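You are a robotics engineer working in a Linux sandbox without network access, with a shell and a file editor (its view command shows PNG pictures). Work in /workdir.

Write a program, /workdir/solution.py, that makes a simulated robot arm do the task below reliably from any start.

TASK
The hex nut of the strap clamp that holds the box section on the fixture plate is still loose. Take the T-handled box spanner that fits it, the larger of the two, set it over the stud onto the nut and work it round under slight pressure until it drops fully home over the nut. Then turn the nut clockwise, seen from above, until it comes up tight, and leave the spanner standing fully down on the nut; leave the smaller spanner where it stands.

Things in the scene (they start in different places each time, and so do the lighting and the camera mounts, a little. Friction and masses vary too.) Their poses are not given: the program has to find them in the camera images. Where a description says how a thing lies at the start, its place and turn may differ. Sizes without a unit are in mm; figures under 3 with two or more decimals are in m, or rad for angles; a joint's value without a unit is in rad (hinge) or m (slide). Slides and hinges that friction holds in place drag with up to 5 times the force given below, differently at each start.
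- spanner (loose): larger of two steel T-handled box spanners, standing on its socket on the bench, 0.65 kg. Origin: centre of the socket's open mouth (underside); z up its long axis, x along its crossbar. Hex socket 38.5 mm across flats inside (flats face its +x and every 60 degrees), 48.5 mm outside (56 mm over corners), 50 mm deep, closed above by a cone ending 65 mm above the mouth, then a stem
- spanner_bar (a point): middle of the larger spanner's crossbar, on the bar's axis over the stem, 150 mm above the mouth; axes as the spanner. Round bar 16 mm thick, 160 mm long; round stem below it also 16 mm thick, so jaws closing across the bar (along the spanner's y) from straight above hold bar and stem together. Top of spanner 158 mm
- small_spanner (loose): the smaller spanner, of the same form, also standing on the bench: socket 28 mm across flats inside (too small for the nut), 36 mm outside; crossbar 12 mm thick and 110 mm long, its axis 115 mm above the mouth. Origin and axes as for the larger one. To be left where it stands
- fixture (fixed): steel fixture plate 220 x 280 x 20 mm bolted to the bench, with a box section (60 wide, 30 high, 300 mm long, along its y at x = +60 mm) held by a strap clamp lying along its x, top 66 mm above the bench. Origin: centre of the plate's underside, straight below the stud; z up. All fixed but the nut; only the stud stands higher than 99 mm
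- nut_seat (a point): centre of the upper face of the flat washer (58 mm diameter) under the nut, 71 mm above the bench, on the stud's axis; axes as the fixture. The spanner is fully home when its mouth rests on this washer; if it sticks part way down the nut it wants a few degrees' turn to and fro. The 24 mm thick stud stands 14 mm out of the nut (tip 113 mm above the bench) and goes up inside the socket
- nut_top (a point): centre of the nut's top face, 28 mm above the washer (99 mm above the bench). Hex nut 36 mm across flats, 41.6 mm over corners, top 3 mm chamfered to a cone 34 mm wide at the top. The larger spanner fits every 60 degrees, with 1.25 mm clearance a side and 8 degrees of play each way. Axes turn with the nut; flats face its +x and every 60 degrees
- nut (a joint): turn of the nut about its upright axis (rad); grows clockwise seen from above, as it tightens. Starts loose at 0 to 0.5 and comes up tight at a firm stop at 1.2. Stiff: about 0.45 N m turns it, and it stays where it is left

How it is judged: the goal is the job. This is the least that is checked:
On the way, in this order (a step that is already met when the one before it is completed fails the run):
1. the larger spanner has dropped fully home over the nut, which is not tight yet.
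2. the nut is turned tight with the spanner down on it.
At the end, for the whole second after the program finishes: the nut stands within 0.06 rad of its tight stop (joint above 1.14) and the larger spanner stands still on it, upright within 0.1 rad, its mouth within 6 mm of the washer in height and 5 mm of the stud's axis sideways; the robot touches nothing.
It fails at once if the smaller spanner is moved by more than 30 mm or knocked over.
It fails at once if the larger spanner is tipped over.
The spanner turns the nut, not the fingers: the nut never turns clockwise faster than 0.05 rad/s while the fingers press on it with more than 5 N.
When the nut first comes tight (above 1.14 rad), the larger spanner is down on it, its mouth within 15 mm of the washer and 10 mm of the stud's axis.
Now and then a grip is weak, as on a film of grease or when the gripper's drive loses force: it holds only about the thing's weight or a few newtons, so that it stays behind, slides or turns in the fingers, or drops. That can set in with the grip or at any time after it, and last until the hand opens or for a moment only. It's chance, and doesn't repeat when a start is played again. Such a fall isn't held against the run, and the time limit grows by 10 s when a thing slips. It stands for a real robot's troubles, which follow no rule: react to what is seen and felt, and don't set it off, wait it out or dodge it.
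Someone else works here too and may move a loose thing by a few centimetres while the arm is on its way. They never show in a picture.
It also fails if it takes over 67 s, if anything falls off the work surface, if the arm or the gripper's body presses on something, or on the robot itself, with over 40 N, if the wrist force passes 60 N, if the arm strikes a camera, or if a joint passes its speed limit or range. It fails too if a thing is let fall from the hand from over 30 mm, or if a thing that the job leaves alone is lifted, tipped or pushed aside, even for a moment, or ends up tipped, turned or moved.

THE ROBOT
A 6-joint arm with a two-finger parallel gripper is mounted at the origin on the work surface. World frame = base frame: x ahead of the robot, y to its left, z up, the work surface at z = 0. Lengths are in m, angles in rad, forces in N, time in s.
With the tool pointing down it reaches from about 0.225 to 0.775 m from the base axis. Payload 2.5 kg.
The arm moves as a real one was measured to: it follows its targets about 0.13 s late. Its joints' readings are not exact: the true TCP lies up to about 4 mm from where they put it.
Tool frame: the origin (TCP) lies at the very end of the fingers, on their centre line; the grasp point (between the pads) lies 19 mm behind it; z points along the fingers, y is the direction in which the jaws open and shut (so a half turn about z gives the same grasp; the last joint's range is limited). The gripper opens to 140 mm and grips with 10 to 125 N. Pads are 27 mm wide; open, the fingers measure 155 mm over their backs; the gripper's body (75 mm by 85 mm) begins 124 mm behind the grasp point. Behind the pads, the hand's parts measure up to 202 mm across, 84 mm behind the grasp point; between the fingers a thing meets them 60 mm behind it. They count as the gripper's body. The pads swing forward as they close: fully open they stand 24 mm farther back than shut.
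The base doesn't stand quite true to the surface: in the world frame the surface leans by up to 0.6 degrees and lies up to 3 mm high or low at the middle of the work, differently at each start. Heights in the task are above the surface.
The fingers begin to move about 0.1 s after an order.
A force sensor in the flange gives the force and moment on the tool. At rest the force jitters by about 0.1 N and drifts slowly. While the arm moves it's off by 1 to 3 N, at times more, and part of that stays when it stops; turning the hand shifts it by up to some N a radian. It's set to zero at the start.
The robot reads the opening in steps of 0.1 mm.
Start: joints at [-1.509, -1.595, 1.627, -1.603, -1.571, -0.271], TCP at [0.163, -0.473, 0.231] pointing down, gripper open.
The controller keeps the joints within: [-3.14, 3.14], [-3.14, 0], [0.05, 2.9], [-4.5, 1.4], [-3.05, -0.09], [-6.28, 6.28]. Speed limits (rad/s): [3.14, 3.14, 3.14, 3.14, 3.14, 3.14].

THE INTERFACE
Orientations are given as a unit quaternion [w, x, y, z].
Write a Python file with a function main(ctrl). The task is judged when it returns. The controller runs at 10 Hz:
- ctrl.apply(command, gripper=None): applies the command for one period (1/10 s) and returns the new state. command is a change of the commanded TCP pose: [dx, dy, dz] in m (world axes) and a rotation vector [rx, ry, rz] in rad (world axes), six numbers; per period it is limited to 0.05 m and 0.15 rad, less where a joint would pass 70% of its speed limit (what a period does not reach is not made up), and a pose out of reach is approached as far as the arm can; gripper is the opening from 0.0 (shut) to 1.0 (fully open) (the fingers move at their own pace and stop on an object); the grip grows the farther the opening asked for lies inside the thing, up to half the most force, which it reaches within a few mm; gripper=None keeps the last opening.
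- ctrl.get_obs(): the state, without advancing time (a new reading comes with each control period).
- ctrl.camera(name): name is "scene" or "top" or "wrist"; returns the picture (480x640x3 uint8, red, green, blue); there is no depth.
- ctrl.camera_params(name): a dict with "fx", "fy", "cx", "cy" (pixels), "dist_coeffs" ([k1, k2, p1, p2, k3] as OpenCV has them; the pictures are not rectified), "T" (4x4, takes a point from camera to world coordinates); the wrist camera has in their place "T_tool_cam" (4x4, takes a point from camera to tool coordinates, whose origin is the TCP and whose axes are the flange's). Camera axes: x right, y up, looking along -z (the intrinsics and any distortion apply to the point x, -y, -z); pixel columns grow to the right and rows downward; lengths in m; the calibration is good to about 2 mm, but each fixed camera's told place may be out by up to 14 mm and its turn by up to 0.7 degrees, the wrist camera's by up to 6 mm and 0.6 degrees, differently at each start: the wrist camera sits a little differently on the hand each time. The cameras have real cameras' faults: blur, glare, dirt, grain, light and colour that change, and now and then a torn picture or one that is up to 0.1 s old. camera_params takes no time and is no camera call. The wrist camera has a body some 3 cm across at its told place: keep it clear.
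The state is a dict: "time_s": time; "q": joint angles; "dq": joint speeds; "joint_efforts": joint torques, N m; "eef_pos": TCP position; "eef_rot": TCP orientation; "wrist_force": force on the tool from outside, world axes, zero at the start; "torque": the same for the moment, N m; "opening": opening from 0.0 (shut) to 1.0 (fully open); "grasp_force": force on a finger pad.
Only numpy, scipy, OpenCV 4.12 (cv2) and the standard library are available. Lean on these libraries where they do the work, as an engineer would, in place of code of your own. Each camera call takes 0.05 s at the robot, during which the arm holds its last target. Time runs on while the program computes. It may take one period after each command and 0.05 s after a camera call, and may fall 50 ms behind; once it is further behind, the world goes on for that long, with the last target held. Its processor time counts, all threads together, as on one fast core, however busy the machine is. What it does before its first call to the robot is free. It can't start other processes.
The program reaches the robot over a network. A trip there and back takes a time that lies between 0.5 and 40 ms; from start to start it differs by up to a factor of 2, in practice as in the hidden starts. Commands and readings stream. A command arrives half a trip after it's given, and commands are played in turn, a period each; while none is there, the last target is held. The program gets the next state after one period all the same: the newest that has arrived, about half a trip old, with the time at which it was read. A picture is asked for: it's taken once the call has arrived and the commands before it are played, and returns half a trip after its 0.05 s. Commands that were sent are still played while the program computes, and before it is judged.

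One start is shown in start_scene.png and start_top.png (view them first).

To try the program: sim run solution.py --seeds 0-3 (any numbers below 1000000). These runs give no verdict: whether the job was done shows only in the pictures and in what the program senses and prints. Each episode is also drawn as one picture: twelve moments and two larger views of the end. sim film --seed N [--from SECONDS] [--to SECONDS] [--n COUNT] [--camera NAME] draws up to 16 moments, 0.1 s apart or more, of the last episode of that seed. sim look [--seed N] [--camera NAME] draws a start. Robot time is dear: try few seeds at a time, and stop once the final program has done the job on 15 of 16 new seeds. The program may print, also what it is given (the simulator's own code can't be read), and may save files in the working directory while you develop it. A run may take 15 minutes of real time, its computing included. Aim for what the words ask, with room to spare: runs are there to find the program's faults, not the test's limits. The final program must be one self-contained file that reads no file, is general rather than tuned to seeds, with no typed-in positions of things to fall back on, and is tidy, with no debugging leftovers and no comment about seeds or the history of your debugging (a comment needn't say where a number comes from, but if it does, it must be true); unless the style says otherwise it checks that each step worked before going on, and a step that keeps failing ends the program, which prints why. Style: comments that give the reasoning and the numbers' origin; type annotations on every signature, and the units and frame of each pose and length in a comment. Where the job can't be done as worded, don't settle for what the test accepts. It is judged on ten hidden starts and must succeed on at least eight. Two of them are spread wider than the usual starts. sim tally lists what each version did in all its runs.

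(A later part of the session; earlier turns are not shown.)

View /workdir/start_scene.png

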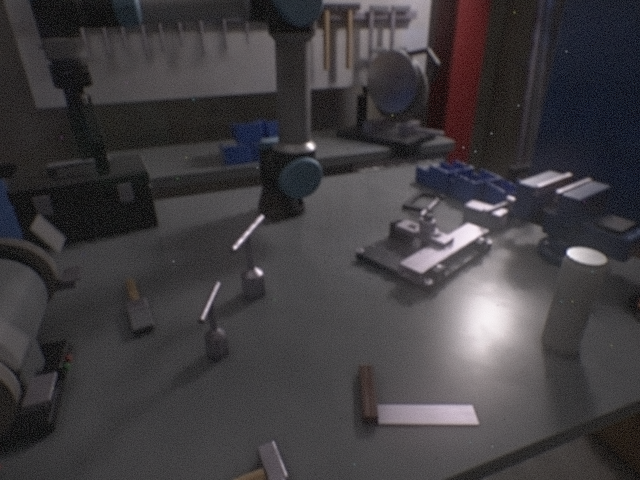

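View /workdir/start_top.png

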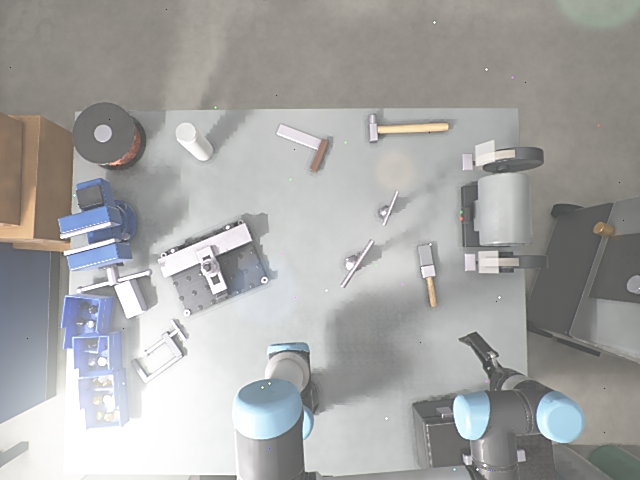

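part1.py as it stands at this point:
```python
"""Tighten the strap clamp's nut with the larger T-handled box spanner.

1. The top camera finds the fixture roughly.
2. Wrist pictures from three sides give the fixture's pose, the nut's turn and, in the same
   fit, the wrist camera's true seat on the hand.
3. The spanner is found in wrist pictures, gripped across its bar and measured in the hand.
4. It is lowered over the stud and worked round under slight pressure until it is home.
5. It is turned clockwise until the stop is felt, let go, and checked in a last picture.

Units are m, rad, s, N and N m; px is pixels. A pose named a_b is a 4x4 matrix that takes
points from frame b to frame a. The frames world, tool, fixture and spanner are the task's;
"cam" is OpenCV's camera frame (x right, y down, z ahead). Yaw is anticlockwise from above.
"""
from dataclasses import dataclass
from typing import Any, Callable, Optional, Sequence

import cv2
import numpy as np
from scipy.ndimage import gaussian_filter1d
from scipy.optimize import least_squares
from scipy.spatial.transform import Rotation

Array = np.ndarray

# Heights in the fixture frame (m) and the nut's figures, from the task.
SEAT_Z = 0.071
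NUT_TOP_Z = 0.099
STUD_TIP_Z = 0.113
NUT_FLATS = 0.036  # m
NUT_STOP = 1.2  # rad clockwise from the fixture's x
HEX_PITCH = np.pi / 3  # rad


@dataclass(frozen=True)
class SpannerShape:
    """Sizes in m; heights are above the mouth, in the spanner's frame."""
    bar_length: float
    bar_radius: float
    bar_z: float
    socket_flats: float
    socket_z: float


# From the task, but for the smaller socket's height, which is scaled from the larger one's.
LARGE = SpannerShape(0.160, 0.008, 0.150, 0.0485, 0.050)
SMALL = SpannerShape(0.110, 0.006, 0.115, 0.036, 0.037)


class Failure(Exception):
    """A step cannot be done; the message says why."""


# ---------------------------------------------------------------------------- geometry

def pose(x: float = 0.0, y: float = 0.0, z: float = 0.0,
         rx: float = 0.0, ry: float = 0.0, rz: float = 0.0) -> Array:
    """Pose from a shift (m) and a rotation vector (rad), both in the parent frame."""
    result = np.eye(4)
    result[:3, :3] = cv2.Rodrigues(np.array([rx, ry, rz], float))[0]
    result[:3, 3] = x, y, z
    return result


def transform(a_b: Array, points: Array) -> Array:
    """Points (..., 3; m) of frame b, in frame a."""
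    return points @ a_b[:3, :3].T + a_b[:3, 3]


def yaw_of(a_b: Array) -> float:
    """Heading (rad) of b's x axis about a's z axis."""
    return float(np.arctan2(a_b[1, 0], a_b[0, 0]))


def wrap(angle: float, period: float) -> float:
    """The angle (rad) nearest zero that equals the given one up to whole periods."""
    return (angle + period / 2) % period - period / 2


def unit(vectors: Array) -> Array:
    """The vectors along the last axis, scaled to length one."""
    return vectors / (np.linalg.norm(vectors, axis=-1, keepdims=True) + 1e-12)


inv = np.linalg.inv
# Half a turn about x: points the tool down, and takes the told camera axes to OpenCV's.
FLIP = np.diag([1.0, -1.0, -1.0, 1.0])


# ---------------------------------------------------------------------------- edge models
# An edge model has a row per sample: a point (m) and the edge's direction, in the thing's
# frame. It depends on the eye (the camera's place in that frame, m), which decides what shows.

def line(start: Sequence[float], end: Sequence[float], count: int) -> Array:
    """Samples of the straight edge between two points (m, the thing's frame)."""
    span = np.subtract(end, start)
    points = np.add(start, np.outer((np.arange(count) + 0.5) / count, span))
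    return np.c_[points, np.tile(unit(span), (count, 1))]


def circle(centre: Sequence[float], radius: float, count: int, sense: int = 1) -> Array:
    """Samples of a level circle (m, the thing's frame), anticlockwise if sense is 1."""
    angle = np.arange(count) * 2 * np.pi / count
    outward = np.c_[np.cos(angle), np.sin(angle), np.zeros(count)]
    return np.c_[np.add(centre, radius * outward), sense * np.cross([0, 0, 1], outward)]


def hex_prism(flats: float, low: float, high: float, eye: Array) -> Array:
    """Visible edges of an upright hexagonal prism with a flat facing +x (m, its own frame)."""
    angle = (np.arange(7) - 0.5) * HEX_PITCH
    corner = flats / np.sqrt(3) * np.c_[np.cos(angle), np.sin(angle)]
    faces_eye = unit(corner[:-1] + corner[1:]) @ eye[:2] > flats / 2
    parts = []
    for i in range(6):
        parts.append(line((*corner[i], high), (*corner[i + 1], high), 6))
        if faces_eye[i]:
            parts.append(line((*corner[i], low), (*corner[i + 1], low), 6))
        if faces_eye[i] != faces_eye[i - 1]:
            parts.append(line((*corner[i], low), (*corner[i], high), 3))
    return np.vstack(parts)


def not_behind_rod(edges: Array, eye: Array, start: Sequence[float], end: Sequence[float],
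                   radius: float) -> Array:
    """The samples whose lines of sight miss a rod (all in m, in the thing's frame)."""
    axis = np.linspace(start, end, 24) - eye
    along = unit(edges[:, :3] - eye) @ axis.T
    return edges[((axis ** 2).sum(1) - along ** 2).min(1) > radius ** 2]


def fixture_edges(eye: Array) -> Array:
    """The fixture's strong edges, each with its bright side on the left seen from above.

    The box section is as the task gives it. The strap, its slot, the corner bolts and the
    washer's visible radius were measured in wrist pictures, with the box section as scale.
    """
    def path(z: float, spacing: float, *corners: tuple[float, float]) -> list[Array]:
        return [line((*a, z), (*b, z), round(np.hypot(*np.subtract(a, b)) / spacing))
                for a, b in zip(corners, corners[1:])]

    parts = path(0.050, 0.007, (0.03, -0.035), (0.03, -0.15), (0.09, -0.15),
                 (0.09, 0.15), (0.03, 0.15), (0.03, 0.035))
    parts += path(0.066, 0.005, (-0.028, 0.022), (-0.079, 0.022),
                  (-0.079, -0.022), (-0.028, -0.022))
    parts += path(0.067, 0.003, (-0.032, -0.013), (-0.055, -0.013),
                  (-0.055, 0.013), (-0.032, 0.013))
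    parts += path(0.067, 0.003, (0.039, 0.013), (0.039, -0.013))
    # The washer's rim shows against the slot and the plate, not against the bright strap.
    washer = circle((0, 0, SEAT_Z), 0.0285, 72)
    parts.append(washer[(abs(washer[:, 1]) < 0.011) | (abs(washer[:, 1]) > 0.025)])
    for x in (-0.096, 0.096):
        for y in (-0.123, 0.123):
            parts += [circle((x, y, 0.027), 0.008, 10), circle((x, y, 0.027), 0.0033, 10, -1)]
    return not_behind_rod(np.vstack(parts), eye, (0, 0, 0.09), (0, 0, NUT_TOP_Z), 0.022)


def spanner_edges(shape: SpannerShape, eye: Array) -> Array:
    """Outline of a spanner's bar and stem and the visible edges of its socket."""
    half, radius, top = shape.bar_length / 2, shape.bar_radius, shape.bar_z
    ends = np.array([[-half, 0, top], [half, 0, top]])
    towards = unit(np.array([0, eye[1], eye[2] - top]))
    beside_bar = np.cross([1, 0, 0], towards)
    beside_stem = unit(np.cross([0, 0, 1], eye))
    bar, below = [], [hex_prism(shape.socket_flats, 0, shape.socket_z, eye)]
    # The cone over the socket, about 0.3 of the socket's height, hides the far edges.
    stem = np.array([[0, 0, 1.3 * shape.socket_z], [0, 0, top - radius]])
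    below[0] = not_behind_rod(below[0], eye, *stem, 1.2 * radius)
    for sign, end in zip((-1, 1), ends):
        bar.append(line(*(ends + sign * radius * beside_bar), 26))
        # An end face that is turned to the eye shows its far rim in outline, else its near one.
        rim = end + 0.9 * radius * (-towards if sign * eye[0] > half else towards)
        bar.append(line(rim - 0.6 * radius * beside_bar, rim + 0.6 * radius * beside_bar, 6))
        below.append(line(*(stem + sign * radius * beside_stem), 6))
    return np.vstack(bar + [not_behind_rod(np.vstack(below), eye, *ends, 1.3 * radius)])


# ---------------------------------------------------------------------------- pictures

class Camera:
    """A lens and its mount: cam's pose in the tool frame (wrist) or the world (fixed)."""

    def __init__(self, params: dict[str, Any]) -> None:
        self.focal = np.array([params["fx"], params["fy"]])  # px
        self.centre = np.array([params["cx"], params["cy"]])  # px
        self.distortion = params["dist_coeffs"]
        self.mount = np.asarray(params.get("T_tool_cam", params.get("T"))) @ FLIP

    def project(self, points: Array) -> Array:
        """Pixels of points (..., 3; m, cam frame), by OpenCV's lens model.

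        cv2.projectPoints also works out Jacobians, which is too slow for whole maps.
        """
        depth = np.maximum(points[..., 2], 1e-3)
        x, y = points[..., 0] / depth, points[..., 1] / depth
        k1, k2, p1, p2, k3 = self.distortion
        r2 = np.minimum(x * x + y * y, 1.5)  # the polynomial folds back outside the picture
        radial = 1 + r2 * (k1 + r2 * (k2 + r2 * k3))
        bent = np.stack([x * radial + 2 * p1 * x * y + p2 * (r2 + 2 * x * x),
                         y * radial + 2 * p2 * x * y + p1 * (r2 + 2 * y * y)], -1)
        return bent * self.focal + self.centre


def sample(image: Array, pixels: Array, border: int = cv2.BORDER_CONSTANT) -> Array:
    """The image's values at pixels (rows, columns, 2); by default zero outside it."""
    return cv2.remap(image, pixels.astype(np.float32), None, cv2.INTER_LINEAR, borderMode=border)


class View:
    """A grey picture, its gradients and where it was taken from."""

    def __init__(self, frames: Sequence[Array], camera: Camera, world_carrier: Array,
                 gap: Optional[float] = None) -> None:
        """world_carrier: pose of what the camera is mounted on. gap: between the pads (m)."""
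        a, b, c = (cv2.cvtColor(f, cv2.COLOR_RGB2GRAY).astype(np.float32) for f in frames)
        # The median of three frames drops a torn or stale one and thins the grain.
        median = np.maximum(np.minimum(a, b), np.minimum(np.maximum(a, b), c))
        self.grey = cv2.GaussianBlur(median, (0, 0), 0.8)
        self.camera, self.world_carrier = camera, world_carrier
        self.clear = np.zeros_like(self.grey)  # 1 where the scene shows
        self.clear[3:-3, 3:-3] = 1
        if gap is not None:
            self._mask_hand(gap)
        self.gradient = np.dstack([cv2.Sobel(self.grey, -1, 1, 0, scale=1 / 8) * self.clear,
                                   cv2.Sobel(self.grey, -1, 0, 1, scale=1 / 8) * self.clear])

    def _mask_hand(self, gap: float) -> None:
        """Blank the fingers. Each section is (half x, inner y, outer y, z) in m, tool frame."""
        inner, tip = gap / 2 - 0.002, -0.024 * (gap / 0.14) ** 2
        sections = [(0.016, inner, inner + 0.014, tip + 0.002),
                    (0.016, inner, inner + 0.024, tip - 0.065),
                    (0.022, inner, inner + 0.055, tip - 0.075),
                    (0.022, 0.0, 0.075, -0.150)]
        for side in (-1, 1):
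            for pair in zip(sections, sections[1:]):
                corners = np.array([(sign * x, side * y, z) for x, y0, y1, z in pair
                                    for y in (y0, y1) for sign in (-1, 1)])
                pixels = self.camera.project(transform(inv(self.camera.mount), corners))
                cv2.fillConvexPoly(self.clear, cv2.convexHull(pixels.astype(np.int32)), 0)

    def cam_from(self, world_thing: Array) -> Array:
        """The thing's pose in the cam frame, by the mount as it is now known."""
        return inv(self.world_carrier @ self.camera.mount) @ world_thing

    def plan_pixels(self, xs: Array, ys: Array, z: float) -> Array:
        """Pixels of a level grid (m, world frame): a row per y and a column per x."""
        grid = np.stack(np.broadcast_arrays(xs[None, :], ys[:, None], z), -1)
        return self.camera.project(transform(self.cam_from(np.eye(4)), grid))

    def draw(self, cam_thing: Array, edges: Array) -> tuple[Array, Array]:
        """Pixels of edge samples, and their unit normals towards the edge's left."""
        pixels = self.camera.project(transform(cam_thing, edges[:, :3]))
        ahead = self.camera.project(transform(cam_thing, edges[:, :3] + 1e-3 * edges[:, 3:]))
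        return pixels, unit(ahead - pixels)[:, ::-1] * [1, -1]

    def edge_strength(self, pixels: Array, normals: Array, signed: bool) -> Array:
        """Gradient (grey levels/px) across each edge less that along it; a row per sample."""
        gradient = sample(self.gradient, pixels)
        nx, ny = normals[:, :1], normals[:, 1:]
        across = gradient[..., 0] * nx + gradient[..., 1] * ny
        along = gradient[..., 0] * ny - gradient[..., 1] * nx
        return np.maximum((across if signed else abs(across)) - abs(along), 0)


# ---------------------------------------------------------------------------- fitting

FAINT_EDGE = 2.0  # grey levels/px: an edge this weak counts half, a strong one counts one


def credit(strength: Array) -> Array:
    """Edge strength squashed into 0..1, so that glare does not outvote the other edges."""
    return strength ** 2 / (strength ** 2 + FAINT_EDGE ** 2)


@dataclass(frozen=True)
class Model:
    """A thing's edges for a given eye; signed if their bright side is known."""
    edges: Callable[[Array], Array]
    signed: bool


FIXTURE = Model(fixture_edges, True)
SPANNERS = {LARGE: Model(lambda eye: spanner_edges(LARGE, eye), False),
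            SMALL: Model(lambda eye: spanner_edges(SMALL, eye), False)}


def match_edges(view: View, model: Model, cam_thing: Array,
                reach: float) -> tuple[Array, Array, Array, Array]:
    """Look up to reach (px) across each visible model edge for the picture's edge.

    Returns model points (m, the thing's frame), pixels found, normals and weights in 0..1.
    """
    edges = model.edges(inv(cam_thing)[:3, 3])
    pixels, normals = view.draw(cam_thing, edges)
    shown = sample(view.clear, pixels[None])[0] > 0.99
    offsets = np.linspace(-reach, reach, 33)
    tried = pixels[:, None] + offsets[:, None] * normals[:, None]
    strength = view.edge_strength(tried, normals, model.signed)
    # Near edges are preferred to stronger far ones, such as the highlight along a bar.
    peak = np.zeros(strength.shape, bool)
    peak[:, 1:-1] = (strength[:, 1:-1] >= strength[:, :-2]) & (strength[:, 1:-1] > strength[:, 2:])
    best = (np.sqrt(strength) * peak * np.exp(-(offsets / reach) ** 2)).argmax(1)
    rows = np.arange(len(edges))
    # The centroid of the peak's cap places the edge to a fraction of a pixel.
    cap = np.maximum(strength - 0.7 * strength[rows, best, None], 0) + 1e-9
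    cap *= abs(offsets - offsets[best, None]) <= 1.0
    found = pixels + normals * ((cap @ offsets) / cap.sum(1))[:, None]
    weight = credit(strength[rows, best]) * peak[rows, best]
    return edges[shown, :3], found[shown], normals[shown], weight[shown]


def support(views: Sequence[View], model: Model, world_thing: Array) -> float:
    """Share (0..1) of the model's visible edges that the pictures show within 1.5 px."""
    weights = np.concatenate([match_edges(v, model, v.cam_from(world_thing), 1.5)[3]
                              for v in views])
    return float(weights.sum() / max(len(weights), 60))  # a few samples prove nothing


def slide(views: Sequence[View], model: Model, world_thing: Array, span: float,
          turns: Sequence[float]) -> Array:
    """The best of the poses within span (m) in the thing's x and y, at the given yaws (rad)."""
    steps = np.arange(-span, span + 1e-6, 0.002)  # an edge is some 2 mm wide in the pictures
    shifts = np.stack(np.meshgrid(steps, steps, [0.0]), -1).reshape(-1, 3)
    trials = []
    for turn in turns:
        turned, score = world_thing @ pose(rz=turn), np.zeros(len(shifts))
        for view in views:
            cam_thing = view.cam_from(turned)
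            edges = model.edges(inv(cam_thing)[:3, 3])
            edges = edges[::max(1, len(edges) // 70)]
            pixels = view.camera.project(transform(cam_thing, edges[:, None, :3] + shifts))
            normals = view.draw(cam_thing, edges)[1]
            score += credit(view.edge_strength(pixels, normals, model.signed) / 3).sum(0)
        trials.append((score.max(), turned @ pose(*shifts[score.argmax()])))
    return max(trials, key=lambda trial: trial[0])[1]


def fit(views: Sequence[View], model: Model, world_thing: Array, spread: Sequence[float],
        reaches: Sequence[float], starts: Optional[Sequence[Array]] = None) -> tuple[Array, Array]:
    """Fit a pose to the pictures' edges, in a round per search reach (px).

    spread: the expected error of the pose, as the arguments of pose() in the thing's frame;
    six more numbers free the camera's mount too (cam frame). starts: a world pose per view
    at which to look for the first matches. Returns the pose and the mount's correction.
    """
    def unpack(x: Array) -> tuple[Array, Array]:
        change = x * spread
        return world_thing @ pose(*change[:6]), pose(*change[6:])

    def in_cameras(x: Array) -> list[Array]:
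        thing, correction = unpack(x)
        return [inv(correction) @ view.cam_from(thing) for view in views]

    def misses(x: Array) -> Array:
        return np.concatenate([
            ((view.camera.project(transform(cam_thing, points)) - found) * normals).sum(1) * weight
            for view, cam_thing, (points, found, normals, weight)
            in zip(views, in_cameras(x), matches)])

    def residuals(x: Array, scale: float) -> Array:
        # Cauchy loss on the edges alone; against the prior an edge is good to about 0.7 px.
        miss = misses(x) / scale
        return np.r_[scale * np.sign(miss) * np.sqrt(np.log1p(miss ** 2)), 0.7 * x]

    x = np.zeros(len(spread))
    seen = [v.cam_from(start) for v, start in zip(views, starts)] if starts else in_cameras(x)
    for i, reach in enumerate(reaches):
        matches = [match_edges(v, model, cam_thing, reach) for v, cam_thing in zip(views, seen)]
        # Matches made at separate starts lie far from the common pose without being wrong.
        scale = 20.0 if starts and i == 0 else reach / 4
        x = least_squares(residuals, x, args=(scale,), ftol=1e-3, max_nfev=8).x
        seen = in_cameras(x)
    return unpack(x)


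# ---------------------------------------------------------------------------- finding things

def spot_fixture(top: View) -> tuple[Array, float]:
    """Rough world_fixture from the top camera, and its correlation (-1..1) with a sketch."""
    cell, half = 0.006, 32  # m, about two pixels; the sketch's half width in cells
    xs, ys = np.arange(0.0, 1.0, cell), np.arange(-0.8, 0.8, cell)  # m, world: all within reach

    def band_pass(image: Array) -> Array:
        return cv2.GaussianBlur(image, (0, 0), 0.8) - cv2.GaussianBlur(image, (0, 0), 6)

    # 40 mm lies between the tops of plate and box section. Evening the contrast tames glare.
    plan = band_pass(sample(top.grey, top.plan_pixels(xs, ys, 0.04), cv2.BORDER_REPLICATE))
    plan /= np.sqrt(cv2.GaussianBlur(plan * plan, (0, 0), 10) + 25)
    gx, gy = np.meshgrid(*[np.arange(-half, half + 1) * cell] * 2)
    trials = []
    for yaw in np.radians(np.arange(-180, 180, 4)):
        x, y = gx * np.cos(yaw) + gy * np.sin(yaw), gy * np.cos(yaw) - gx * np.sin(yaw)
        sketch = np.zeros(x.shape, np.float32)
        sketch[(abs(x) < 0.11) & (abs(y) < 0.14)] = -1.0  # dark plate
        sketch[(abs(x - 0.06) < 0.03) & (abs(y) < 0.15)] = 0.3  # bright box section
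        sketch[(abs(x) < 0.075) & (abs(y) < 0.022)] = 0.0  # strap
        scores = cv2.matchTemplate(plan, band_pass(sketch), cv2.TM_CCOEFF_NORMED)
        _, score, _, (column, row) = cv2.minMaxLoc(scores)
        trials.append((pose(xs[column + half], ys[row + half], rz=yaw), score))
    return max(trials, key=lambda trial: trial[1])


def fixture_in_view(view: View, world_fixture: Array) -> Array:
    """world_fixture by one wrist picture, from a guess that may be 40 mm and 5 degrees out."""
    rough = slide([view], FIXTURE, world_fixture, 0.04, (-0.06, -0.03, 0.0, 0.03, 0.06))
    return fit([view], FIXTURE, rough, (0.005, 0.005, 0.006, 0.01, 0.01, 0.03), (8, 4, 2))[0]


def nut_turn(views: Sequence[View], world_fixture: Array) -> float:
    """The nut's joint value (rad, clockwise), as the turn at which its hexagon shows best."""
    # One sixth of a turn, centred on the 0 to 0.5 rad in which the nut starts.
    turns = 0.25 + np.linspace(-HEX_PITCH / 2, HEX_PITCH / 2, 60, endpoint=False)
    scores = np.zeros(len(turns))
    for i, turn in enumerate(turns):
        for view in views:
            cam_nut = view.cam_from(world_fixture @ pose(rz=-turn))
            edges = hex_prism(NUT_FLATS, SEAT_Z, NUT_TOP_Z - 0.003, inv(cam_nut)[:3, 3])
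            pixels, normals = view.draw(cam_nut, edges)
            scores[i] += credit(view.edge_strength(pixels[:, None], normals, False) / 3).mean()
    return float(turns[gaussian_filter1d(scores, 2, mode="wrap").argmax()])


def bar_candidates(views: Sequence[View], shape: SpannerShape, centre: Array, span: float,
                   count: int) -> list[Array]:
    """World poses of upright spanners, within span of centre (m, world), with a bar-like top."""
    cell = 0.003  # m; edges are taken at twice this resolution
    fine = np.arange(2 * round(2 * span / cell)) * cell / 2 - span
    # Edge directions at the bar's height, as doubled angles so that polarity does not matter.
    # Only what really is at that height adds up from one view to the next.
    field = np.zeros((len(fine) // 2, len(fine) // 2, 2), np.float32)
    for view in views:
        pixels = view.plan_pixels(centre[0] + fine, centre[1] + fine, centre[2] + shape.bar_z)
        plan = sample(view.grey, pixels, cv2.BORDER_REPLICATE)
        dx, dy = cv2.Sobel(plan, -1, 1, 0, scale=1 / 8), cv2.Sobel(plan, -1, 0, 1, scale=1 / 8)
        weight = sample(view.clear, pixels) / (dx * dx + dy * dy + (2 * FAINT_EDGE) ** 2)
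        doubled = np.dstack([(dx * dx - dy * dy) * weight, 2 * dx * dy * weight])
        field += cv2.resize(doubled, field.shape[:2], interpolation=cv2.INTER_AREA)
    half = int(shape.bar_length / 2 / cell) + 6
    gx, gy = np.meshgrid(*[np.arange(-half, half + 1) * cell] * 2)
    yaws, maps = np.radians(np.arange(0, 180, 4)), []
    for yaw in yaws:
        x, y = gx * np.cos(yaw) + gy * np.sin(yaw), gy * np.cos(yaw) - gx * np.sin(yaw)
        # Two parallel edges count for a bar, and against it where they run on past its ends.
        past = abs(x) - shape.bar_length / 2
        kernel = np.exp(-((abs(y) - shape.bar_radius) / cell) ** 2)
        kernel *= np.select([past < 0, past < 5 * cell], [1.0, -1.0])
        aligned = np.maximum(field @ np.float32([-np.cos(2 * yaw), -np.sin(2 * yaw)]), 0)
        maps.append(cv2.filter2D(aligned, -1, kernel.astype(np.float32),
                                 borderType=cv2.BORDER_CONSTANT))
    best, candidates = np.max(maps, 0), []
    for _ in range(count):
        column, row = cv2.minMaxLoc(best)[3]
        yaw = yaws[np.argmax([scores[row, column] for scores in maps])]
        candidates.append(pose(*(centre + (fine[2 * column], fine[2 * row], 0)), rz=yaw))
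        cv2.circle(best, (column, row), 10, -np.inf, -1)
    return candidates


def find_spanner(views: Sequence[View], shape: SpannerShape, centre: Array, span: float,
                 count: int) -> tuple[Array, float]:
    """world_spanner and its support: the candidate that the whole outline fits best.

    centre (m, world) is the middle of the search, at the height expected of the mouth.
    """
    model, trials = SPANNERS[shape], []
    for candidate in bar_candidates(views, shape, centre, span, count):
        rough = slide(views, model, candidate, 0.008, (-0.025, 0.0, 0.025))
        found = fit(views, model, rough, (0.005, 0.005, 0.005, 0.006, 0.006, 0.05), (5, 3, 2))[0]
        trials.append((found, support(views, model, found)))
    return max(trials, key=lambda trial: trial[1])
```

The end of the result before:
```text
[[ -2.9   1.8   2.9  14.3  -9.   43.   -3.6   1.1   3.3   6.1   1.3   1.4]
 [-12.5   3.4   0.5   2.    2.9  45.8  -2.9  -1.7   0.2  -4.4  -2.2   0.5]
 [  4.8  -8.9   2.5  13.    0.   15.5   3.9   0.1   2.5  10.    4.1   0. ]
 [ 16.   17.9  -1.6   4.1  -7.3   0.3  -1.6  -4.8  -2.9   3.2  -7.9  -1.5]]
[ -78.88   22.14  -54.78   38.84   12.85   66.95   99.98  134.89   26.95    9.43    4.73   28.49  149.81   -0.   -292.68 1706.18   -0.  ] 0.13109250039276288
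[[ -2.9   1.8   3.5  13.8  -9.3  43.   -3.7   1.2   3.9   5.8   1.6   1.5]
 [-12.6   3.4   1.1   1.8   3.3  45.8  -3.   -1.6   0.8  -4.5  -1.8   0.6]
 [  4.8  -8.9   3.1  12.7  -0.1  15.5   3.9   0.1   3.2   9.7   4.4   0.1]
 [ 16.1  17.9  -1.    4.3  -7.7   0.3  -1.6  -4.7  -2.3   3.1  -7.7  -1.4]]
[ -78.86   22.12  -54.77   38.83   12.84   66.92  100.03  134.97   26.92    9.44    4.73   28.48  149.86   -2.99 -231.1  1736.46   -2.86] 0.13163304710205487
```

```bash
cd /workdir; python3 - <<'E'
s=open('part1.py').read()
s=s.replace("(-0.096, 0.096)","(-0.100, 0.100)").replace("(-0.123, 0.123)","(-0.135, 0.135)").replace("0.008, 10), circle((x, y, 0.027), 0.0033","0.0095, 10), circle((x, y, 0.027), 0.0047")
open('part1.py','w').write(s)
E
grep -n "0.135\|0.0047" part1.py
cat > part2.py <<'E'


# ---------------------------------------------------------------------------- the arm

PERIOD = 0.1  # s
STROKE = 0.140  # m between the open pads


class Arm:
    """The controller, with the commanded pose kept track of and smooth moves between poses."""

    def __init__(self, ctrl: Any) -> None:
        self.ctrl = ctrl
        self.state = ctrl.get_obs()
        self.camera = Camera(ctrl.camera_params("wrist"))
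        self.target = self.tool  # commanded world_tool

    @property
    def tool(self) -> Array:
        """Measured world_tool."""
        turn = Rotation.from_quat(self.state["eef_rot"], scalar_first=True)
        return pose(*self.state["eef_pos"], *turn.as_rotvec())

    @property
    def gap(self) -> float:
        """Distance between the pads (m)."""
        return self.state["opening"] * STROKE

    @property
    def wrench(self) -> Array:
        """Force (N) and moment (N m) on the tool, world axes, with the sensor's drift in it."""
        return np.r_[self.state["wrist_force"], self.state["torque"]]

    def step(self, world_tool: Array, gap: Optional[float] = None) -> None:
        """Command a nearby pose, and a gap between the pads (m), for one period."""
        turn = Rotation.from_matrix(world_tool[:3, :3] @ self.target[:3, :3].T).as_rotvec()
        command = np.r_[world_tool[:3, 3] - self.target[:3, 3], turn]
        self.state = self.ctrl.apply(command, None if gap is None else gap / STROKE)
        self.target = world_tool

    def hold(self, periods: int) -> Array:
        """Stand still; returns the mean wrench."""
        readings = []
        for _ in range(periods):
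            self.step(self.target)
            readings.append(self.wrench)
        return np.mean(readings, 0)

    def path(self, world_tool: Array, speed: float = 0.45, accel: float = 1.5) -> list[Array]:
        """A world_tool per period on a straight, cosine-eased way (peaks in m/s and m/s^2).

        The peaks, with 1.4 rad/s of turn, stay under the controller's limits per period, so no
        command is cut short and self.target stays true.
        """
        shift = world_tool[:3, 3] - self.target[:3, 3]
        turn = Rotation.from_matrix(self.target[:3, :3].T @ world_tool[:3, :3]).as_rotvec()
        length, angle = np.linalg.norm(shift), np.linalg.norm(turn)
        duration = np.pi * max(length / speed / 2, angle / 1.4 / 2, np.sqrt(length / accel / 2))
        count = max(int(np.ceil(duration / PERIOD)), 1)
        shares = (1 - np.cos(np.pi * np.arange(1, count + 1) / count)) / 2
        return [pose(*(s * shift)) @ self.target @ pose(0, 0, 0, *(s * turn)) for s in shares]

    def move(self, world_tool: Array, gap: Optional[float] = None, speed: float = 0.45) -> None:
        """Move through free space (gap in m, speed in m/s)."""
        for waypoint in self.path(world_tool, speed):
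            self.step(waypoint, gap)

    def settle(self) -> None:
        """Wait until the arm, which runs 0.13 s late, has come to rest."""
        self.hold(2)
        for _ in range(5):
            if np.abs(self.state["dq"]).max() < 0.015:
                break
            self.hold(1)

    def set_gap(self, gap: float) -> None:
        """Order a gap between the pads (m) and wait until the fingers stop."""
        for i in range(25):
            before = self.gap
            self.step(self.target, gap)
            if i >= 2 and abs(self.gap - before) < 0.0003:
                break

    def frames(self, name: str) -> list[Array]:
        """Three pictures in a row from the named camera."""
        return [self.ctrl.camera(name) for _ in range(3)]

    def look(self) -> View:
        """A wrist view, taken at rest."""
        self.settle()
        frames = self.frames("wrist")
        self.state = self.ctrl.get_obs()
        return View(frames, self.camera, self.tool, self.gap)


def hand_over(place: Array, z: float, yaw: float) -> Array:
    """world_tool pointing down over a world pose's origin, at height z (m) and yaw (rad)."""
    return pose(*place[:2, 3], z, rz=yaw) @ FLIP
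E
cat > rec.py <<'E'


import pickle as _pk
_main=main
class _Rec:
    def __init__(s,c): s.c=c; s.ev=[]; s.par={n:c.camera_params(n) for n in('top','wrist','scene')}
    def apply(s,cmd,gripper=None):
        o=s.c.apply(cmd,gripper); s.ev.append(('a',np.array(cmd),gripper,o)); return o
    def get_obs(s):
        o=s.c.get_obs(); s.ev.append(('o',None,None,o)); return o
    def camera(s,n):
        im=s.c.camera(n); s.ev.append(('c',n,im,None)); return im
    def camera_params(s,n): return s.par[n]
def main(ctrl):
    r=_Rec(ctrl)
    try: _main(r)
    finally:
        print('END',ctrl.get_obs()['time_s'])
        _pk.dump((r.par,r.ev),open('data/last.pkl','wb'))
E
cat > exp1.py <<'E'

def six(T): return np.round(1000*np.r_[T[:3,3],Rotation.from_matrix(T[:3,:3]).as_euler('XYZ')],1)
def main(ctrl):
    np.set_printoptions(suppress=True,linewidth=200,precision=2); cv2.setNumThreads(1)
    a=Arm(ctrl); F,sc=spot_fixture(View(a.frames('top'),Camera(ctrl.camera_params('top')),np.eye(4))); SV=[]
    for az in(-.62,-.25):
        a.move(pose(.54*np.cos(az),.54*np.sin(az),.40,rz=az-.9)@FLIP); SV.append(a.look())
    V=[];st=[]
    for yaw,z in((-1.4,.26),(-.2,.19),(1.0,.19)):
        a.move(hand_over(F,z,yaw)); V.append(a.look()); F=fixture_in_view(V[-1],F); st.append(F)
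    F,C=fit(V,FIXTURE,pose(*st[1][:2,3],rz=yaw_of(st[1])),[.02,.02,.004,.008,.008,.1]+[.004]*3+[.007]*3,(2,3,2),st); a.camera.mount=a.camera.mount@C
    nt=nut_turn(V,F); print(six(F),six(C),support(V,FIXTURE,F),nt)
    S,sc=find_spanner(SV,LARGE,np.array([.5,-.25,0]),.36,6); print(six(S),sc,a.state['time_s'])
    a.move(hand_over(F,.22,.8))
    yaw=wrap(yaw_of(S),np.pi); a.move(hand_over(S,.22,yaw),.08); v=a.look()
    S,sc=find_spanner([v],LARGE,np.r_[S[:2,3],0],.17,3); print(six(S),sc,a.state['time_s']); yaw=wrap(yaw_of(S),np.pi)
    S=pose(*S[:3,3],rz=yaw); m=SPANNERS[LARGE]
    a.move(hand_over(S,S[2,3]+.115,yaw)); v2=a.look()
    print(six(fit([v2],m,S,(.005,.005,.005,.006,.006,.05),(6,3,2))[0]))
    S=fit([v,v2],m,S,(.005,.005,.005,.006,.006,.05),(6,3,2))[0]; print(six(S),support([v2],m,S))
    a.move(pose(*transform(S,np.array([0,0,.115])),rz=yaw_of(S))@FLIP); a.set_gap(0); a.hold(2); print('grip',a.state['time_s'])
    H=inv(a.tool)@S; print(six(FLIP@H))
    a.move(pose(z=.14)@a.target,speed=.2)
    th=wrap(-nt+yaw_of(F)-.6,HEX_PITCH)+.6-yaw_of(F)
    a.move(F@pose(z=.135,rz=th+.5)@inv(H),speed=.3); v=a.look()
    S=fit([v],m,a.tool@H,(.003,.003,.003,.02,.02,.03),(6,3,2))[0]; H=inv(a.tool)@S; print('held',six(FLIP@H),support([v],m,S))
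    print('fix',six(fit([v],FIXTURE,F,(.003,.003,.003,.002,.002,.01),(4,2))[0]))
    w0=a.hold(2)
    def go(z,t):
        a.step(F@pose(z=z,rz=t)@inv(H)); print(round(a.state['time_s'],1),round(z*1000,2),round(t,3),six(inv(F)@a.tool@H)[[0,1,2,5]],a.wrench-w0,round(a.gap*1000,1),round(a.state['grasp_force'],1)); return a.wrench-w0
    z=.102; a.move(F@pose(z=z,rz=th+.5)@inv(H),speed=.05); t=th+.5
    while z>.09:
        z-=.0004
        if go(z,t)[2]>10: break
    for i in range(4): go(z,t)
    z=.1; t=th; a.move(F@pose(z=z,rz=t+.5)@inv(H)); a.move(F@pose(z=z,rz=t)@inv(H))
    while z>.065:
        z-=.0015 if .076<z<.095 else .0005
        if go(z,t)[2]>6: break
    for i in range(2): go(z,t)
    z+=.002
    for i in range(80):
        t-=.03 if th-t<1.2-nt else .01; w=go(z,t)
        if abs(w[5])>3.5 or np.linalg.norm(w[:3])>35 or a.gap>.022: break
    for i in range(3): go(z,t)
    for i in range(5): t+=.02; go(z,t)
    a.set_gap(.08); a.move(pose(z=.07)@a.target); v=a.look(); S,sc=find_spanner([v],LARGE,transform(F,np.array([0,0,SEAT_Z])),.12,2); print(six(inv(F)@S),sc,th)
E
cat part1.py part2.py exp1.py rec.py > dev.py; sim run dev.py --seeds 2; mv data/last.pkl data/e2.pkl
```

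```text
151:        for y in (-0.135, 0.135):
152:            parts += [circle((x, y, 0.027), 0.0095, 10), circle((x, y, 0.027), 0.0047, 10, -1)]
seed 2: ran (37.06 s, 1.07 s of it while the program computed)
  peaks (forces smoothed over 0.04 s; joint_speed as a share of its limit): {'wrist_N': 8.73, 'joint_speed': 0.42}; upsets: ['spanner was moved 19 mm at 13.8 s']
  printed:
    [ 484.3  206.7    1.2   11.5   -4.6 -366.1] [-0.9 -6.1 -0.3  3.7 -4.3  0.7] 0.9593477370557605 0.30235987755982996
    [ 610.7 -159.9    2.5   15.5   -2.6 1593.2] 0.717398445734322 9.1083
    [ 610.1 -162.7   -2.     1.9   -1.5 1639.3] 0.5560760282040588 13.3333
    [  611.9  -157.4    -6.3     0.7    -3.2 -1534.9]
    [  610.1  -162.5    -2.2     1.7     3.7 -1529.1] 0.2614363524827617
    grip 15.5
    [  -0.3   -0.3 -115.    -3.5    2.1    0. ]
    held [   2.2    0.6 -116.1    4.3   22.7   -4.9] 0.612733681949311
    fix [ 484.3  207.     1.6   11.8   -4.6 -366.6]
    21.2 101.6 1.245 [  -0.5   -0.3  101.9 1244.8] [-0.08  0.5   0.41 -0.05  0.08  0.01] 14.0 61.1
    21.3 101.2 1.245 [  -0.5   -0.3  101.2 1244.8] [ 0.13  0.73  0.24 -0.04  0.08  0.02] 14.0 61.1
    21.4 100.8 1.245 [  -0.4   -0.3  100.8 1244.7] [ 0.7   0.55 -0.03 -0.03  0.09  0.01] 14.0 61.1
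    21.5 100.4 1.245 [  -0.5   -0.3  100.4 1244.8] [ 0.49  0.38  0.45 -0.05  0.09  0.01] 14.0 61.1
    21.6 100.0 1.245 [  -0.5   -0.3  100.  1244.8] [ 0.35  0.26  0.23 -0.05  0.06  0.01] 14.0 61.1
    21.7 99.6 1.245 [  -0.5   -0.3   99.6 1244.9] [ 0.46  0.19  0.95 -0.04  0.08  0.02] 14.0 61.1
    21.8 99.2 1.245 [  -0.5   -0.3   99.2 1244.8] [ 0.59  0.01  0.59 -0.04  0.08  0.01] 14.0 61.1
    21.9 98.8 1.245 [  -0.5   -0.3   98.8 1244.8] [ 0.84 -0.86  0.67 -0.04  0.09 -0.  ] 14.0 61.1
    22.0 98.4 1.245 [  -0.5   -0.3   98.4 1244.8] [ 0.98 -0.72  0.32 -0.04  0.07  0.  ] 14.0 61.1
    22.1 98.0 1.245 [  -0.5   -0.3   98.  1244.8] [ 1.26 -0.58  0.14 -0.02  0.09  0.02] 14.0 61.1
    22.2 97.6 1.245 [  -0.5   -0.3   97.5 1244.8] [ 0.64  0.3   0.68 -0.05  0.08 -0.01] 14.0 61.1
    22.3 97.2 1.245 [  -0.5   -0.3   97.2 1244.8] [ 0.83  0.26  0.99 -0.05  0.06  0.02] 14.0 61.1
    22.4 96.8 1.245 [  -0.5   -0.3   96.8 1244.8] [ 1.41 -0.09  0.88 -0.03  0.07  0.01] 14.0 61.1
    22.5 96.4 1.245 [  -0.5   -0.3   96.4 1244.9] [ 0.59 -0.63  0.19 -0.04  0.07 -0.01] 14.0 61.1
    22.6 96.0 1.245 [  -0.4   -0.2   96.1 1244.9] [ 0.37 -0.94  2.26 -0.03  0.13 -0.  ] 14.0 61.3
    22.7 95.6 1.245 [  -0.3   -0.2   95.9 1244.8] [-0.3  -0.39  5.01 -0.04  0.27  0.01] 14.0 61.6
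    22.8 95.2 1.245 [  -0.2   -0.1   95.7 1244.9] [-1.11 -0.51  7.99 -0.03  0.43 -0.01] 14.0 61.9
    22.9 94.8 1.245 [  -0.     0.    95.5 1244.9] [-1.08 -0.27 10.73 -0.02  0.63  0.01] 14.0 62.3
    23.0 94.8 1.245 [   0.1    0.1   95.3 1244.9] [-1.09 -0.04 12.54 -0.1   0.57 -0.  ] 14.0 62.5
    23.1 94.8 1.245 [   0.2    0.1   95.3 1244.9] [-1.11 -0.07 13.04 -0.09  0.6  -0.01] 14.0 62.5
    23.2 94.8 1.245 [   0.2    0.1   95.4 1244.9] [-1.19 -0.05 13.48 -0.1   0.62  0.  ] 14.0 62.5
    23.3 94.8 1.245 [   0.2    0.1   95.3 1244.9] [-1.44 -0.21 13.63 -0.08  0.62 -0.01] 14.0 62.5
    24.2 99.5 0.745 [ -0.5  -0.2  99.4 768.6] [ 2.21  0.45  0.14  0.04  0.13 -0.  ] 14.0 61.2
    24.3 99.0 0.745 [ -0.5  -0.3  99.1 750.9] [ 1.36 -0.63 -0.19  0.04  0.13 -0.01] 14.0 61.2
    24.4 98.5 0.745 [ -0.5  -0.3  98.6 746.4] [ 1.33 -0.51  0.13  0.02  0.12 -0.  ] 14.0 61.2
    24.5 98.0 0.745 [ -0.5  -0.3  98.1 745.2] [ 1.3  -0.25  0.29  0.05  0.13  0.01] 14.0 61.2
    24.6 97.5 0.745 [ -0.4  -0.3  97.7 744.9] [ 1.55 -0.6   0.39  0.02  0.12  0.02] 14.0 61.2
    24.7 97.0 0.745 [ -0.5  -0.3  97.1 744.7] [ 1.62 -0.53  0.26  0.01  0.13  0.  ] 14.0 61.2
    24.8 96.5 0.745 [ -0.5  -0.3  96.6 744.8] [ 1.16 -0.41  0.51  0.02  0.12 -0.01] 14.0 61.2
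    24.9 96.0 0.745 [ -0.5  -0.3  96.1 744.8] [ 1.28 -0.31  1.59  0.01  0.13 -0.  ] 14.0 61.2
    25.0 95.5 0.745 [ -0.3  -0.2  95.8 744.9] [ 0.92 -0.56  4.83  0.01  0.32  0.  ] 14.0 61.6
    25.1 95.0 0.745 [ -0.2  -0.1  95.6 744.9] [ 0.43 -0.2   7.58  0.02  0.55 -0.  ] 14.0 62.0
    25.2 95.0 0.745 [ -0.1  -0.   95.4 744.8] [ 0.17  0.06 10.28  0.02  0.75  0.  ] 14.0 62.3
    25.3 95.0 0.745 [ -0.    0.   95.3 744.9] [-0.27 -0.12 10.87  0.02  0.79 -0.01] 14.0 62.4
    25.4 97.0 0.715 [ -0.2  -0.1  95.4 741.6] [-0.47 -0.66  7.75 -0.03  0.63 -0.01] 14.0 62.2
    25.5 97.0 0.685 [ -0.3  -0.3  96.  721.8] [ 0.38 -0.38  1.6  -0.03  0.   -0.  ] 14.0 61.3
    25.6 97.0 0.655 [ -0.4  -0.3  96.3 694.6] [ 1.79 -0.11  0.44  0.03  0.13  0.01] 14.0 61.1
    25.7 97.0 0.625 [ -0.5  -0.3  96.4 665.3] [ 1.14 -0.33  0.18  0.04  0.15  0.01] 14.0 61.1
    25.8 97.0 0.595 [ -0.5  -0.3  96.4 635.5] [2.03 0.31 0.28 0.04 0.14 0.01] 14.0 61.2
    25.9 97.0 0.565 [ -0.5  -0.3  96.4 605.5] [ 1.97 -0.34  0.17  0.04  0.13  0.01] 14.0 61.2
    26.0 97.0 0.535 [ -0.5  -0.3  96.4 575.5] [ 1.95 -0.01  0.04  0.05  0.13  0.  ] 14.0 61.2
    26.1 97.0 0.505 [ -0.5  -0.3  96.4 545.6] [ 1.42 -0.76  0.18  0.06  0.13  0.02] 14.0 61.2
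    26.2 97.0 0.475 [ -0.5  -0.3  96.4 515.5] [ 0.96 -0.75  0.04  0.05  0.13 -0.01] 14.0 61.2
    26.3 97.0 0.445 [ -0.5  -0.3  96.4 485.6] [ 0.75 -0.41 -1.29  0.09  0.14 -0.01] 14.0 61.2
    26.4 97.0 0.415 [ -0.5  -0.3  96.4 455.5] [ 0.99 -0.69 -0.41  0.08  0.13 -0.02] 14.0 61.2
    26.5 97.0 0.385 [ -0.5  -0.3  96.5 425.5] [ 1.91 -0.64 -0.09  0.08  0.14  0.  ] 14.0 61.2
    26.6 97.0 0.355 [ -0.5  -0.3  96.4 395.5] [ 1.26 -1.57 -0.83  0.09  0.13 -0.  ] 14.0 61.2
    26.7 97.0 0.325 [ -0.5  -0.2  96.4 365.6] [ 1.51 -0.84  0.25  0.08  0.13 -0.  ] 14.0 61.2
    26.8 97.0 0.295 [ -0.5  -0.3  96.4 335.5] [ 1.44 -0.79  0.98  0.08  0.14 -0.01] 14.0 61.2
    26.9 97.0 0.265 [ -0.5  -0.3  96.4 305.6] [ 1.59 -1.46 -0.08  0.09  0.13  0.01] 14.0 61.2
    27.0 97.0 0.235 [ -0.5  -0.3  96.4 275.6] [ 0.91 -0.26 -0.91  0.09  0.12 -0.01] 14.0 61.2
    27.1 97.0 0.205 [ -0.5  -0.3  96.4 245.6] [ 1.31  0.15 -0.83  0.11  0.14  0.  ] 14.0 61.2
    27.2 97.0 0.175 [ -0.4  -0.3  96.5 215.4] [ 1.64 -0.41 -0.28  0.11  0.13 -0.01] 14.0 61.2
    27.3 97.0 0.145 [ -0.5  -0.3  96.5 185.5] [ 1.76 -0.76 -0.48  0.13  0.12 -0.  ] 14.0 61.2
    27.4 97.0 0.115 [ -0.5  -0.3  96.4 155.5] [ 1.08 -0.15 -0.52  0.11  0.12 -0.01] 14.0 61.2
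    27.5 97.0 0.085 [ -0.5  -0.3  96.4 125.5] [ 2.01 -1.89 -0.29  0.14  0.13  0.02] 14.0 61.2
    27.6 97.0 0.055 [-0.5 -0.3 96.4 95.5] [ 1.73 -1.2  -0.65  0.13  0.11 -0.  ] 14.0 61.2
    27.7 97.0 0.025 [-0.5 -0.3 96.4 65.5] [ 2.58 -0.24 -0.2   0.11  0.12  0.01] 14.0 61.2
    27.8 97.0 -0.005 [-0.5 -0.3 96.4 35.5] [ 2.24 -1.25  0.33  0.13  0.12  0.01] 14.0 61.2
    27.9 97.0 -0.035 [-0.5 -0.3 96.4  5.5] [ 1.12 -1.46  0.51  0.14  0.11  0.  ] 14.0 61.2
    28.0 97.0 -0.065 [ -0.5  -0.3  96.4 -24.5] [ 2.55 -0.53 -0.12  0.15  0.12  0.01] 14.0 61.2
    28.1 97.0 -0.095 [ -0.5  -0.3  96.5 -54.5] [ 1.98 -0.37  0.06  0.17  0.1   0.01] 14.0 61.2
    28.2 97.0 -0.125 [ -0.5  -0.3  96.4 -84.5] [ 1.49 -1.28  0.45  0.15  0.11  0.01] 14.0 61.2
    28.3 97.0 -0.155 [  -0.5   -0.3   96.4 -114.5] [ 1.59 -1.79  0.03  0.18  0.12  0.01] 14.0 61.2
    28.4 97.0 -0.165 [  -0.5   -0.3   96.4 -142.2] [ 2.15 -0.94  0.41  0.17  0.1   0.01] 14.0 61.2
    28.5 97.0 -0.175 [  -0.5   -0.3   96.5 -159.2] [ 2.69 -0.6  -0.06  0.17  0.11  0.02] 14.0 61.2
    28.6 97.0 -0.185 [  -0.5   -0.3   96.4 -171.1] [ 2.6  -1.43 -0.18  0.17  0.11  0.  ] 14.0 61.2
    28.7 97.0 -0.195 [  -0.5   -0.3   96.4 -181.4] [ 3.16 -1.75  0.05  0.17  0.11  0.02] 14.0 61.2
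    28.8 97.0 -0.205 [  -0.5   -0.3   96.4 -191.6] [ 2.66 -1.43  0.57  0.18  0.11  0.01] 14.0 61.2
    28.9 97.0 -0.215 [  -0.5   -0.3   96.4 -201.6] [ 2.57 -0.84  0.33  0.16  0.12  0.01] 14.0 61.2
    29.0 97.0 -0.225 [  -0.5   -0.3   96.5 -211.7] [ 2.27 -0.78  0.33  0.17  0.11  0.  ] 14.0 61.2
    29.1 97.0 -0.235 [  -0.5   -0.3   96.4 -221.6] [ 2.28 -1.89 -0.23  0.18  0.11  0.  ] 14.0 61.2
    29.2 97.0 -0.245 [  -0.5   -0.3   96.4 -231.6] [ 2.01 -1.95  0.46  0.18  0.12  0.01] 14.0 61.2
    29.3 97.0 -0.255 [  -0.5   -0.3   96.4 -241.7] [ 1.21 -1.61 -0.35  0.18  0.08 -0.01] 14.0 61.2
    29.4 97.0 -0.265 [  -0.4   -0.3   96.5 -251.6] [ 1.57 -1.52 -0.13  0.18  0.09 -0.  ] 14.0 61.2
    29.5 97.0 -0.275 [  -0.5   -0.3   96.5 -261.6] [ 1.7  -1.77  0.62  0.17  0.11  0.02] 14.0 61.2
    29.6 97.0 -0.285 [  -0.5   -0.2   96.4 -271.6] [ 1.56 -1.26  0.19  0.18  0.1   0.01] 14.0 61.2
    29.7 97.0 -0.295 [  -0.5   -0.2   96.5 -281.6] [ 1.55 -1.32  0.01  0.19  0.1   0.02] 14.0 61.2
    29.8 97.0 -0.305 [  -0.5   -0.2   96.5 -291.6] [ 1.31 -1.41 -0.02  0.18  0.09  0.01] 14.0 61.2
    29.9 97.0 -0.315 [  -0.5   -0.3   96.4 -301.7] [ 1.07 -1.85 -0.43  0.18  0.09 -0.01] 14.0 61.2
    30.0 97.0 -0.325 [  -0.5   -0.3   96.4 -311.5] [ 1.36 -2.31 -0.04  0.18  0.1   0.02] 14.0 61.2
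    30.1 97.0 -0.335 [  -0.5   -0.2   96.5 -321.6] [ 1.61 -1.89 -0.41  0.18  0.08  0.01] 14.0 61.2
    30.2 97.0 -0.345 [  -0.5   -0.3   96.5 -331.6] [ 1.7  -0.68 -0.39  0.2   0.09 -0.01] 14.0 61.2
    30.3 97.0 -0.355 [  -0.5   -0.3   96.4 -341.5] [ 1.97 -1.24 -0.03  0.18  0.1   0.01] 14.0 61.2
    30.4 97.0 -0.365 [  -0.5   -0.2   96.5 -351.6] [ 1.9  -1.56 -0.21  0.19  0.09  0.01] 14.0 61.2
    30.5 97.0 -0.375 [  -0.5   -0.3   96.4 -361.7] [ 1.34 -1.84  0.36  0.2   0.08  0.01] 14.0 61.2
    30.6 97.0 -0.385 [  -0.5   -0.3   96.5 -371.6] [ 2.33 -1.64 -0.37  0.19  0.08  0.01] 14.0 61.2
    30.7 97.0 -0.395 [  -0.5   -0.3   96.4 -381.6] [ 1.45 -1.51 -0.03  0.2   0.09  0.02] 14.0 61.2
    30.8 97.0 -0.405 [  -0.5   -0.3   96.4 -391.5] [ 1.73 -1.4  -0.19  0.2   0.08  0.02] 14.0 61.2
    30.9 97.0 -0.415 [  -0.5   -0.3   96.5 -401.6] [ 2.07 -1.88 -0.39  0.19  0.1   0.02] 14.0 61.2
    31.0 97.0 -0.425 [  -0.5   -0.3   96.5 -411.7] [ 1.59 -2.42  0.19  0.19  0.08 -0.  ] 14.0 61.2
    31.1 97.0 -0.435 [  -0.5   -0.3   96.5 -421.7] [ 2.17 -1.7   0.19  0.2   0.1   0.01] 14.0 61.2
    31.2 97.0 -0.445 [  -0.5   -0.3   96.5 -431.6] [ 1.5  -2.06 -0.45  0.21  0.09  0.01] 14.0 61.2
    31.3 97.0 -0.455 [  -0.5   -0.3   96.4 -441.6] [ 1.91 -1.54 -0.32  0.2   0.08 -0.  ] 14.0 61.2
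    31.4 97.0 -0.465 [  -0.5   -0.3   96.5 -451.7] [ 2.35 -1.57 -0.07  0.2   0.08 -0.01] 14.0 61.2
    31.5 97.0 -0.475 [  -0.4   -0.3   96.5 -461.6] [ 2.26 -1.23 -0.46  0.2   0.09  0.01] 14.0 61.2
    31.6 97.0 -0.485 [  -0.5   -0.3   96.4 -471.6] [ 1.94 -1.69 -0.63  0.22  0.05  0.01] 14.0 61.2
    31.7 97.0 -0.495 [  -0.4   -0.3   96.5 -481.6] [ 1.88 -1.59  0.28  0.2   0.09 -0.  ] 14.0 61.2
    31.8 97.0 -0.505 [  -0.5   -0.3   96.4 -491.6] [ 1.88 -1.36  0.15  0.19  0.09  0.01] 14.0 61.2
    31.9 97.0 -0.515 [  -0.5   -0.2   96.5 -501.6] [ 1.88 -0.9  -0.48  0.2   0.07  0.01] 14.0 61.2
    32.0 97.0 -0.525 [  -0.5   -0.3   96.5 -511.6] [ 1.51 -1.16 -0.66  0.21  0.06  0.  ] 14.0 61.2
    32.1 97.0 -0.535 [  -0.5   -0.3   96.4 -521.6] [ 1.48 -1.6  -0.99  0.23  0.06  0.  ] 14.0 61.2
    32.2 97.0 -0.545 [  -0.5   -0.3   96.5 -531.6] [ 1.76 -1.03 -0.53  0.22  0.07  0.01] 14.0 61.2
    32.3 97.0 -0.555 [  -0.5   -0.3   96.4 -541.6] [ 2.17 -1.14 -0.16  0.21  0.07 -0.01] 14.0 61.2
    32.4 97.0 -0.565 [  -0.5   -0.3   96.4 -551.7] [ 1.84 -1.36 -0.05  0.22  0.05  0.01] 14.0 61.2
    32.5 97.0 -0.575 [  -0.5   -0.3   96.4 -561.7] [ 0.61 -2.12  0.27  0.22  0.04 -0.  ] 14.0 61.2
    32.6 97.0 -0.585 [  -0.4   -0.3   96.5 -571.6] [ 0.76 -2.31  0.17  0.21  0.06  0.  ] 14.0 61.2
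    32.7 97.0 -0.595 [  -0.5   -0.3   96.5 -581.7] [ 1.34 -1.96  0.16  0.21  0.04  0.01] 14.0 61.2
    32.8 97.0 -0.605 [  -0.5   -0.3   96.4 -591.7] [ 1.98 -1.98  0.16  0.22  0.06 -0.01] 14.0 61.2
    32.9 97.0 -0.615 [  -0.5   -0.3   96.4 -601.6] [ 1.5  -1.4  -0.21  0.22  0.06  0.  ] 14.0 61.2
    33.0 97.0 -0.625 [  -0.5   -0.3   96.5 -611.6] [ 1.28 -1.63  0.3   0.21  0.05  0.01] 14.0 61.2
    33.1 97.0 -0.635 [  -0.4   -0.3   96.5 -621.6] [ 1.33 -1.91  0.34  0.22  0.06 -0.01] 14.0 61.2
    33.2 97.0 -0.645 [  -0.5   -0.3   96.5 -631.6] [ 1.17 -1.9  -0.04  0.23  0.05 -0.  ] 14.0 61.2
    33.3 97.0 -0.655 [  -0.5   -0.3   96.4 -641.7] [ 1.17 -1.85 -0.3   0.21  0.05  0.02] 14.0 61.2
    33.4 97.0 -0.655 [  -0.5   -0.2   96.5 -650.5] [ 1.2  -1.86 -0.31  0.21  0.05  0.02] 14.0 61.2
    33.5 97.0 -0.655 [  -0.5   -0.3   96.5 -654. ] [ 1.49 -1.76 -0.41  0.23  0.04 -0.01] 14.0 61.2
    33.6 97.0 -0.655 [  -0.5   -0.3   96.4 -654.8] [ 1.24 -1.52 -0.32  0.23  0.04 -0.01] 14.0 61.2
    33.7 97.0 -0.635 [  -0.5   -0.3   96.4 -652.9] [ 1.26 -2.06 -0.36  0.21  0.05  0.01] 14.0 61.2
    33.8 97.0 -0.615 [  -0.5   -0.3   96.4 -640. ] [ 1.19 -1.42  0.16  0.21  0.07  0.01] 14.0 61.2
    33.9 97.0 -0.595 [  -0.5   -0.2   96.5 -621.6] [ 1.01 -2.07 -0.34  0.22  0.05  0.02] 14.0 61.2
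    34.0 97.0 -0.575 [  -0.5   -0.3   96.4 -602.1] [ 2.46 -2.55 -0.67  0.23  0.04  0.01] 14.0 61.2
    34.1 97.0 -0.555 [  -0.5   -0.3   96.5 -582.3] [ 2.68 -1.02  0.13  0.22  0.06  0.01] 14.0 61.2
    [  88.6  -16.2   69.3  -11.9   -6.2 1571.2] 0.49569085811136215 0.7448376736367677
    END 35.7583
seed 2 drawn, picture: /workdir/pics/film_7_2.png
1 run
```

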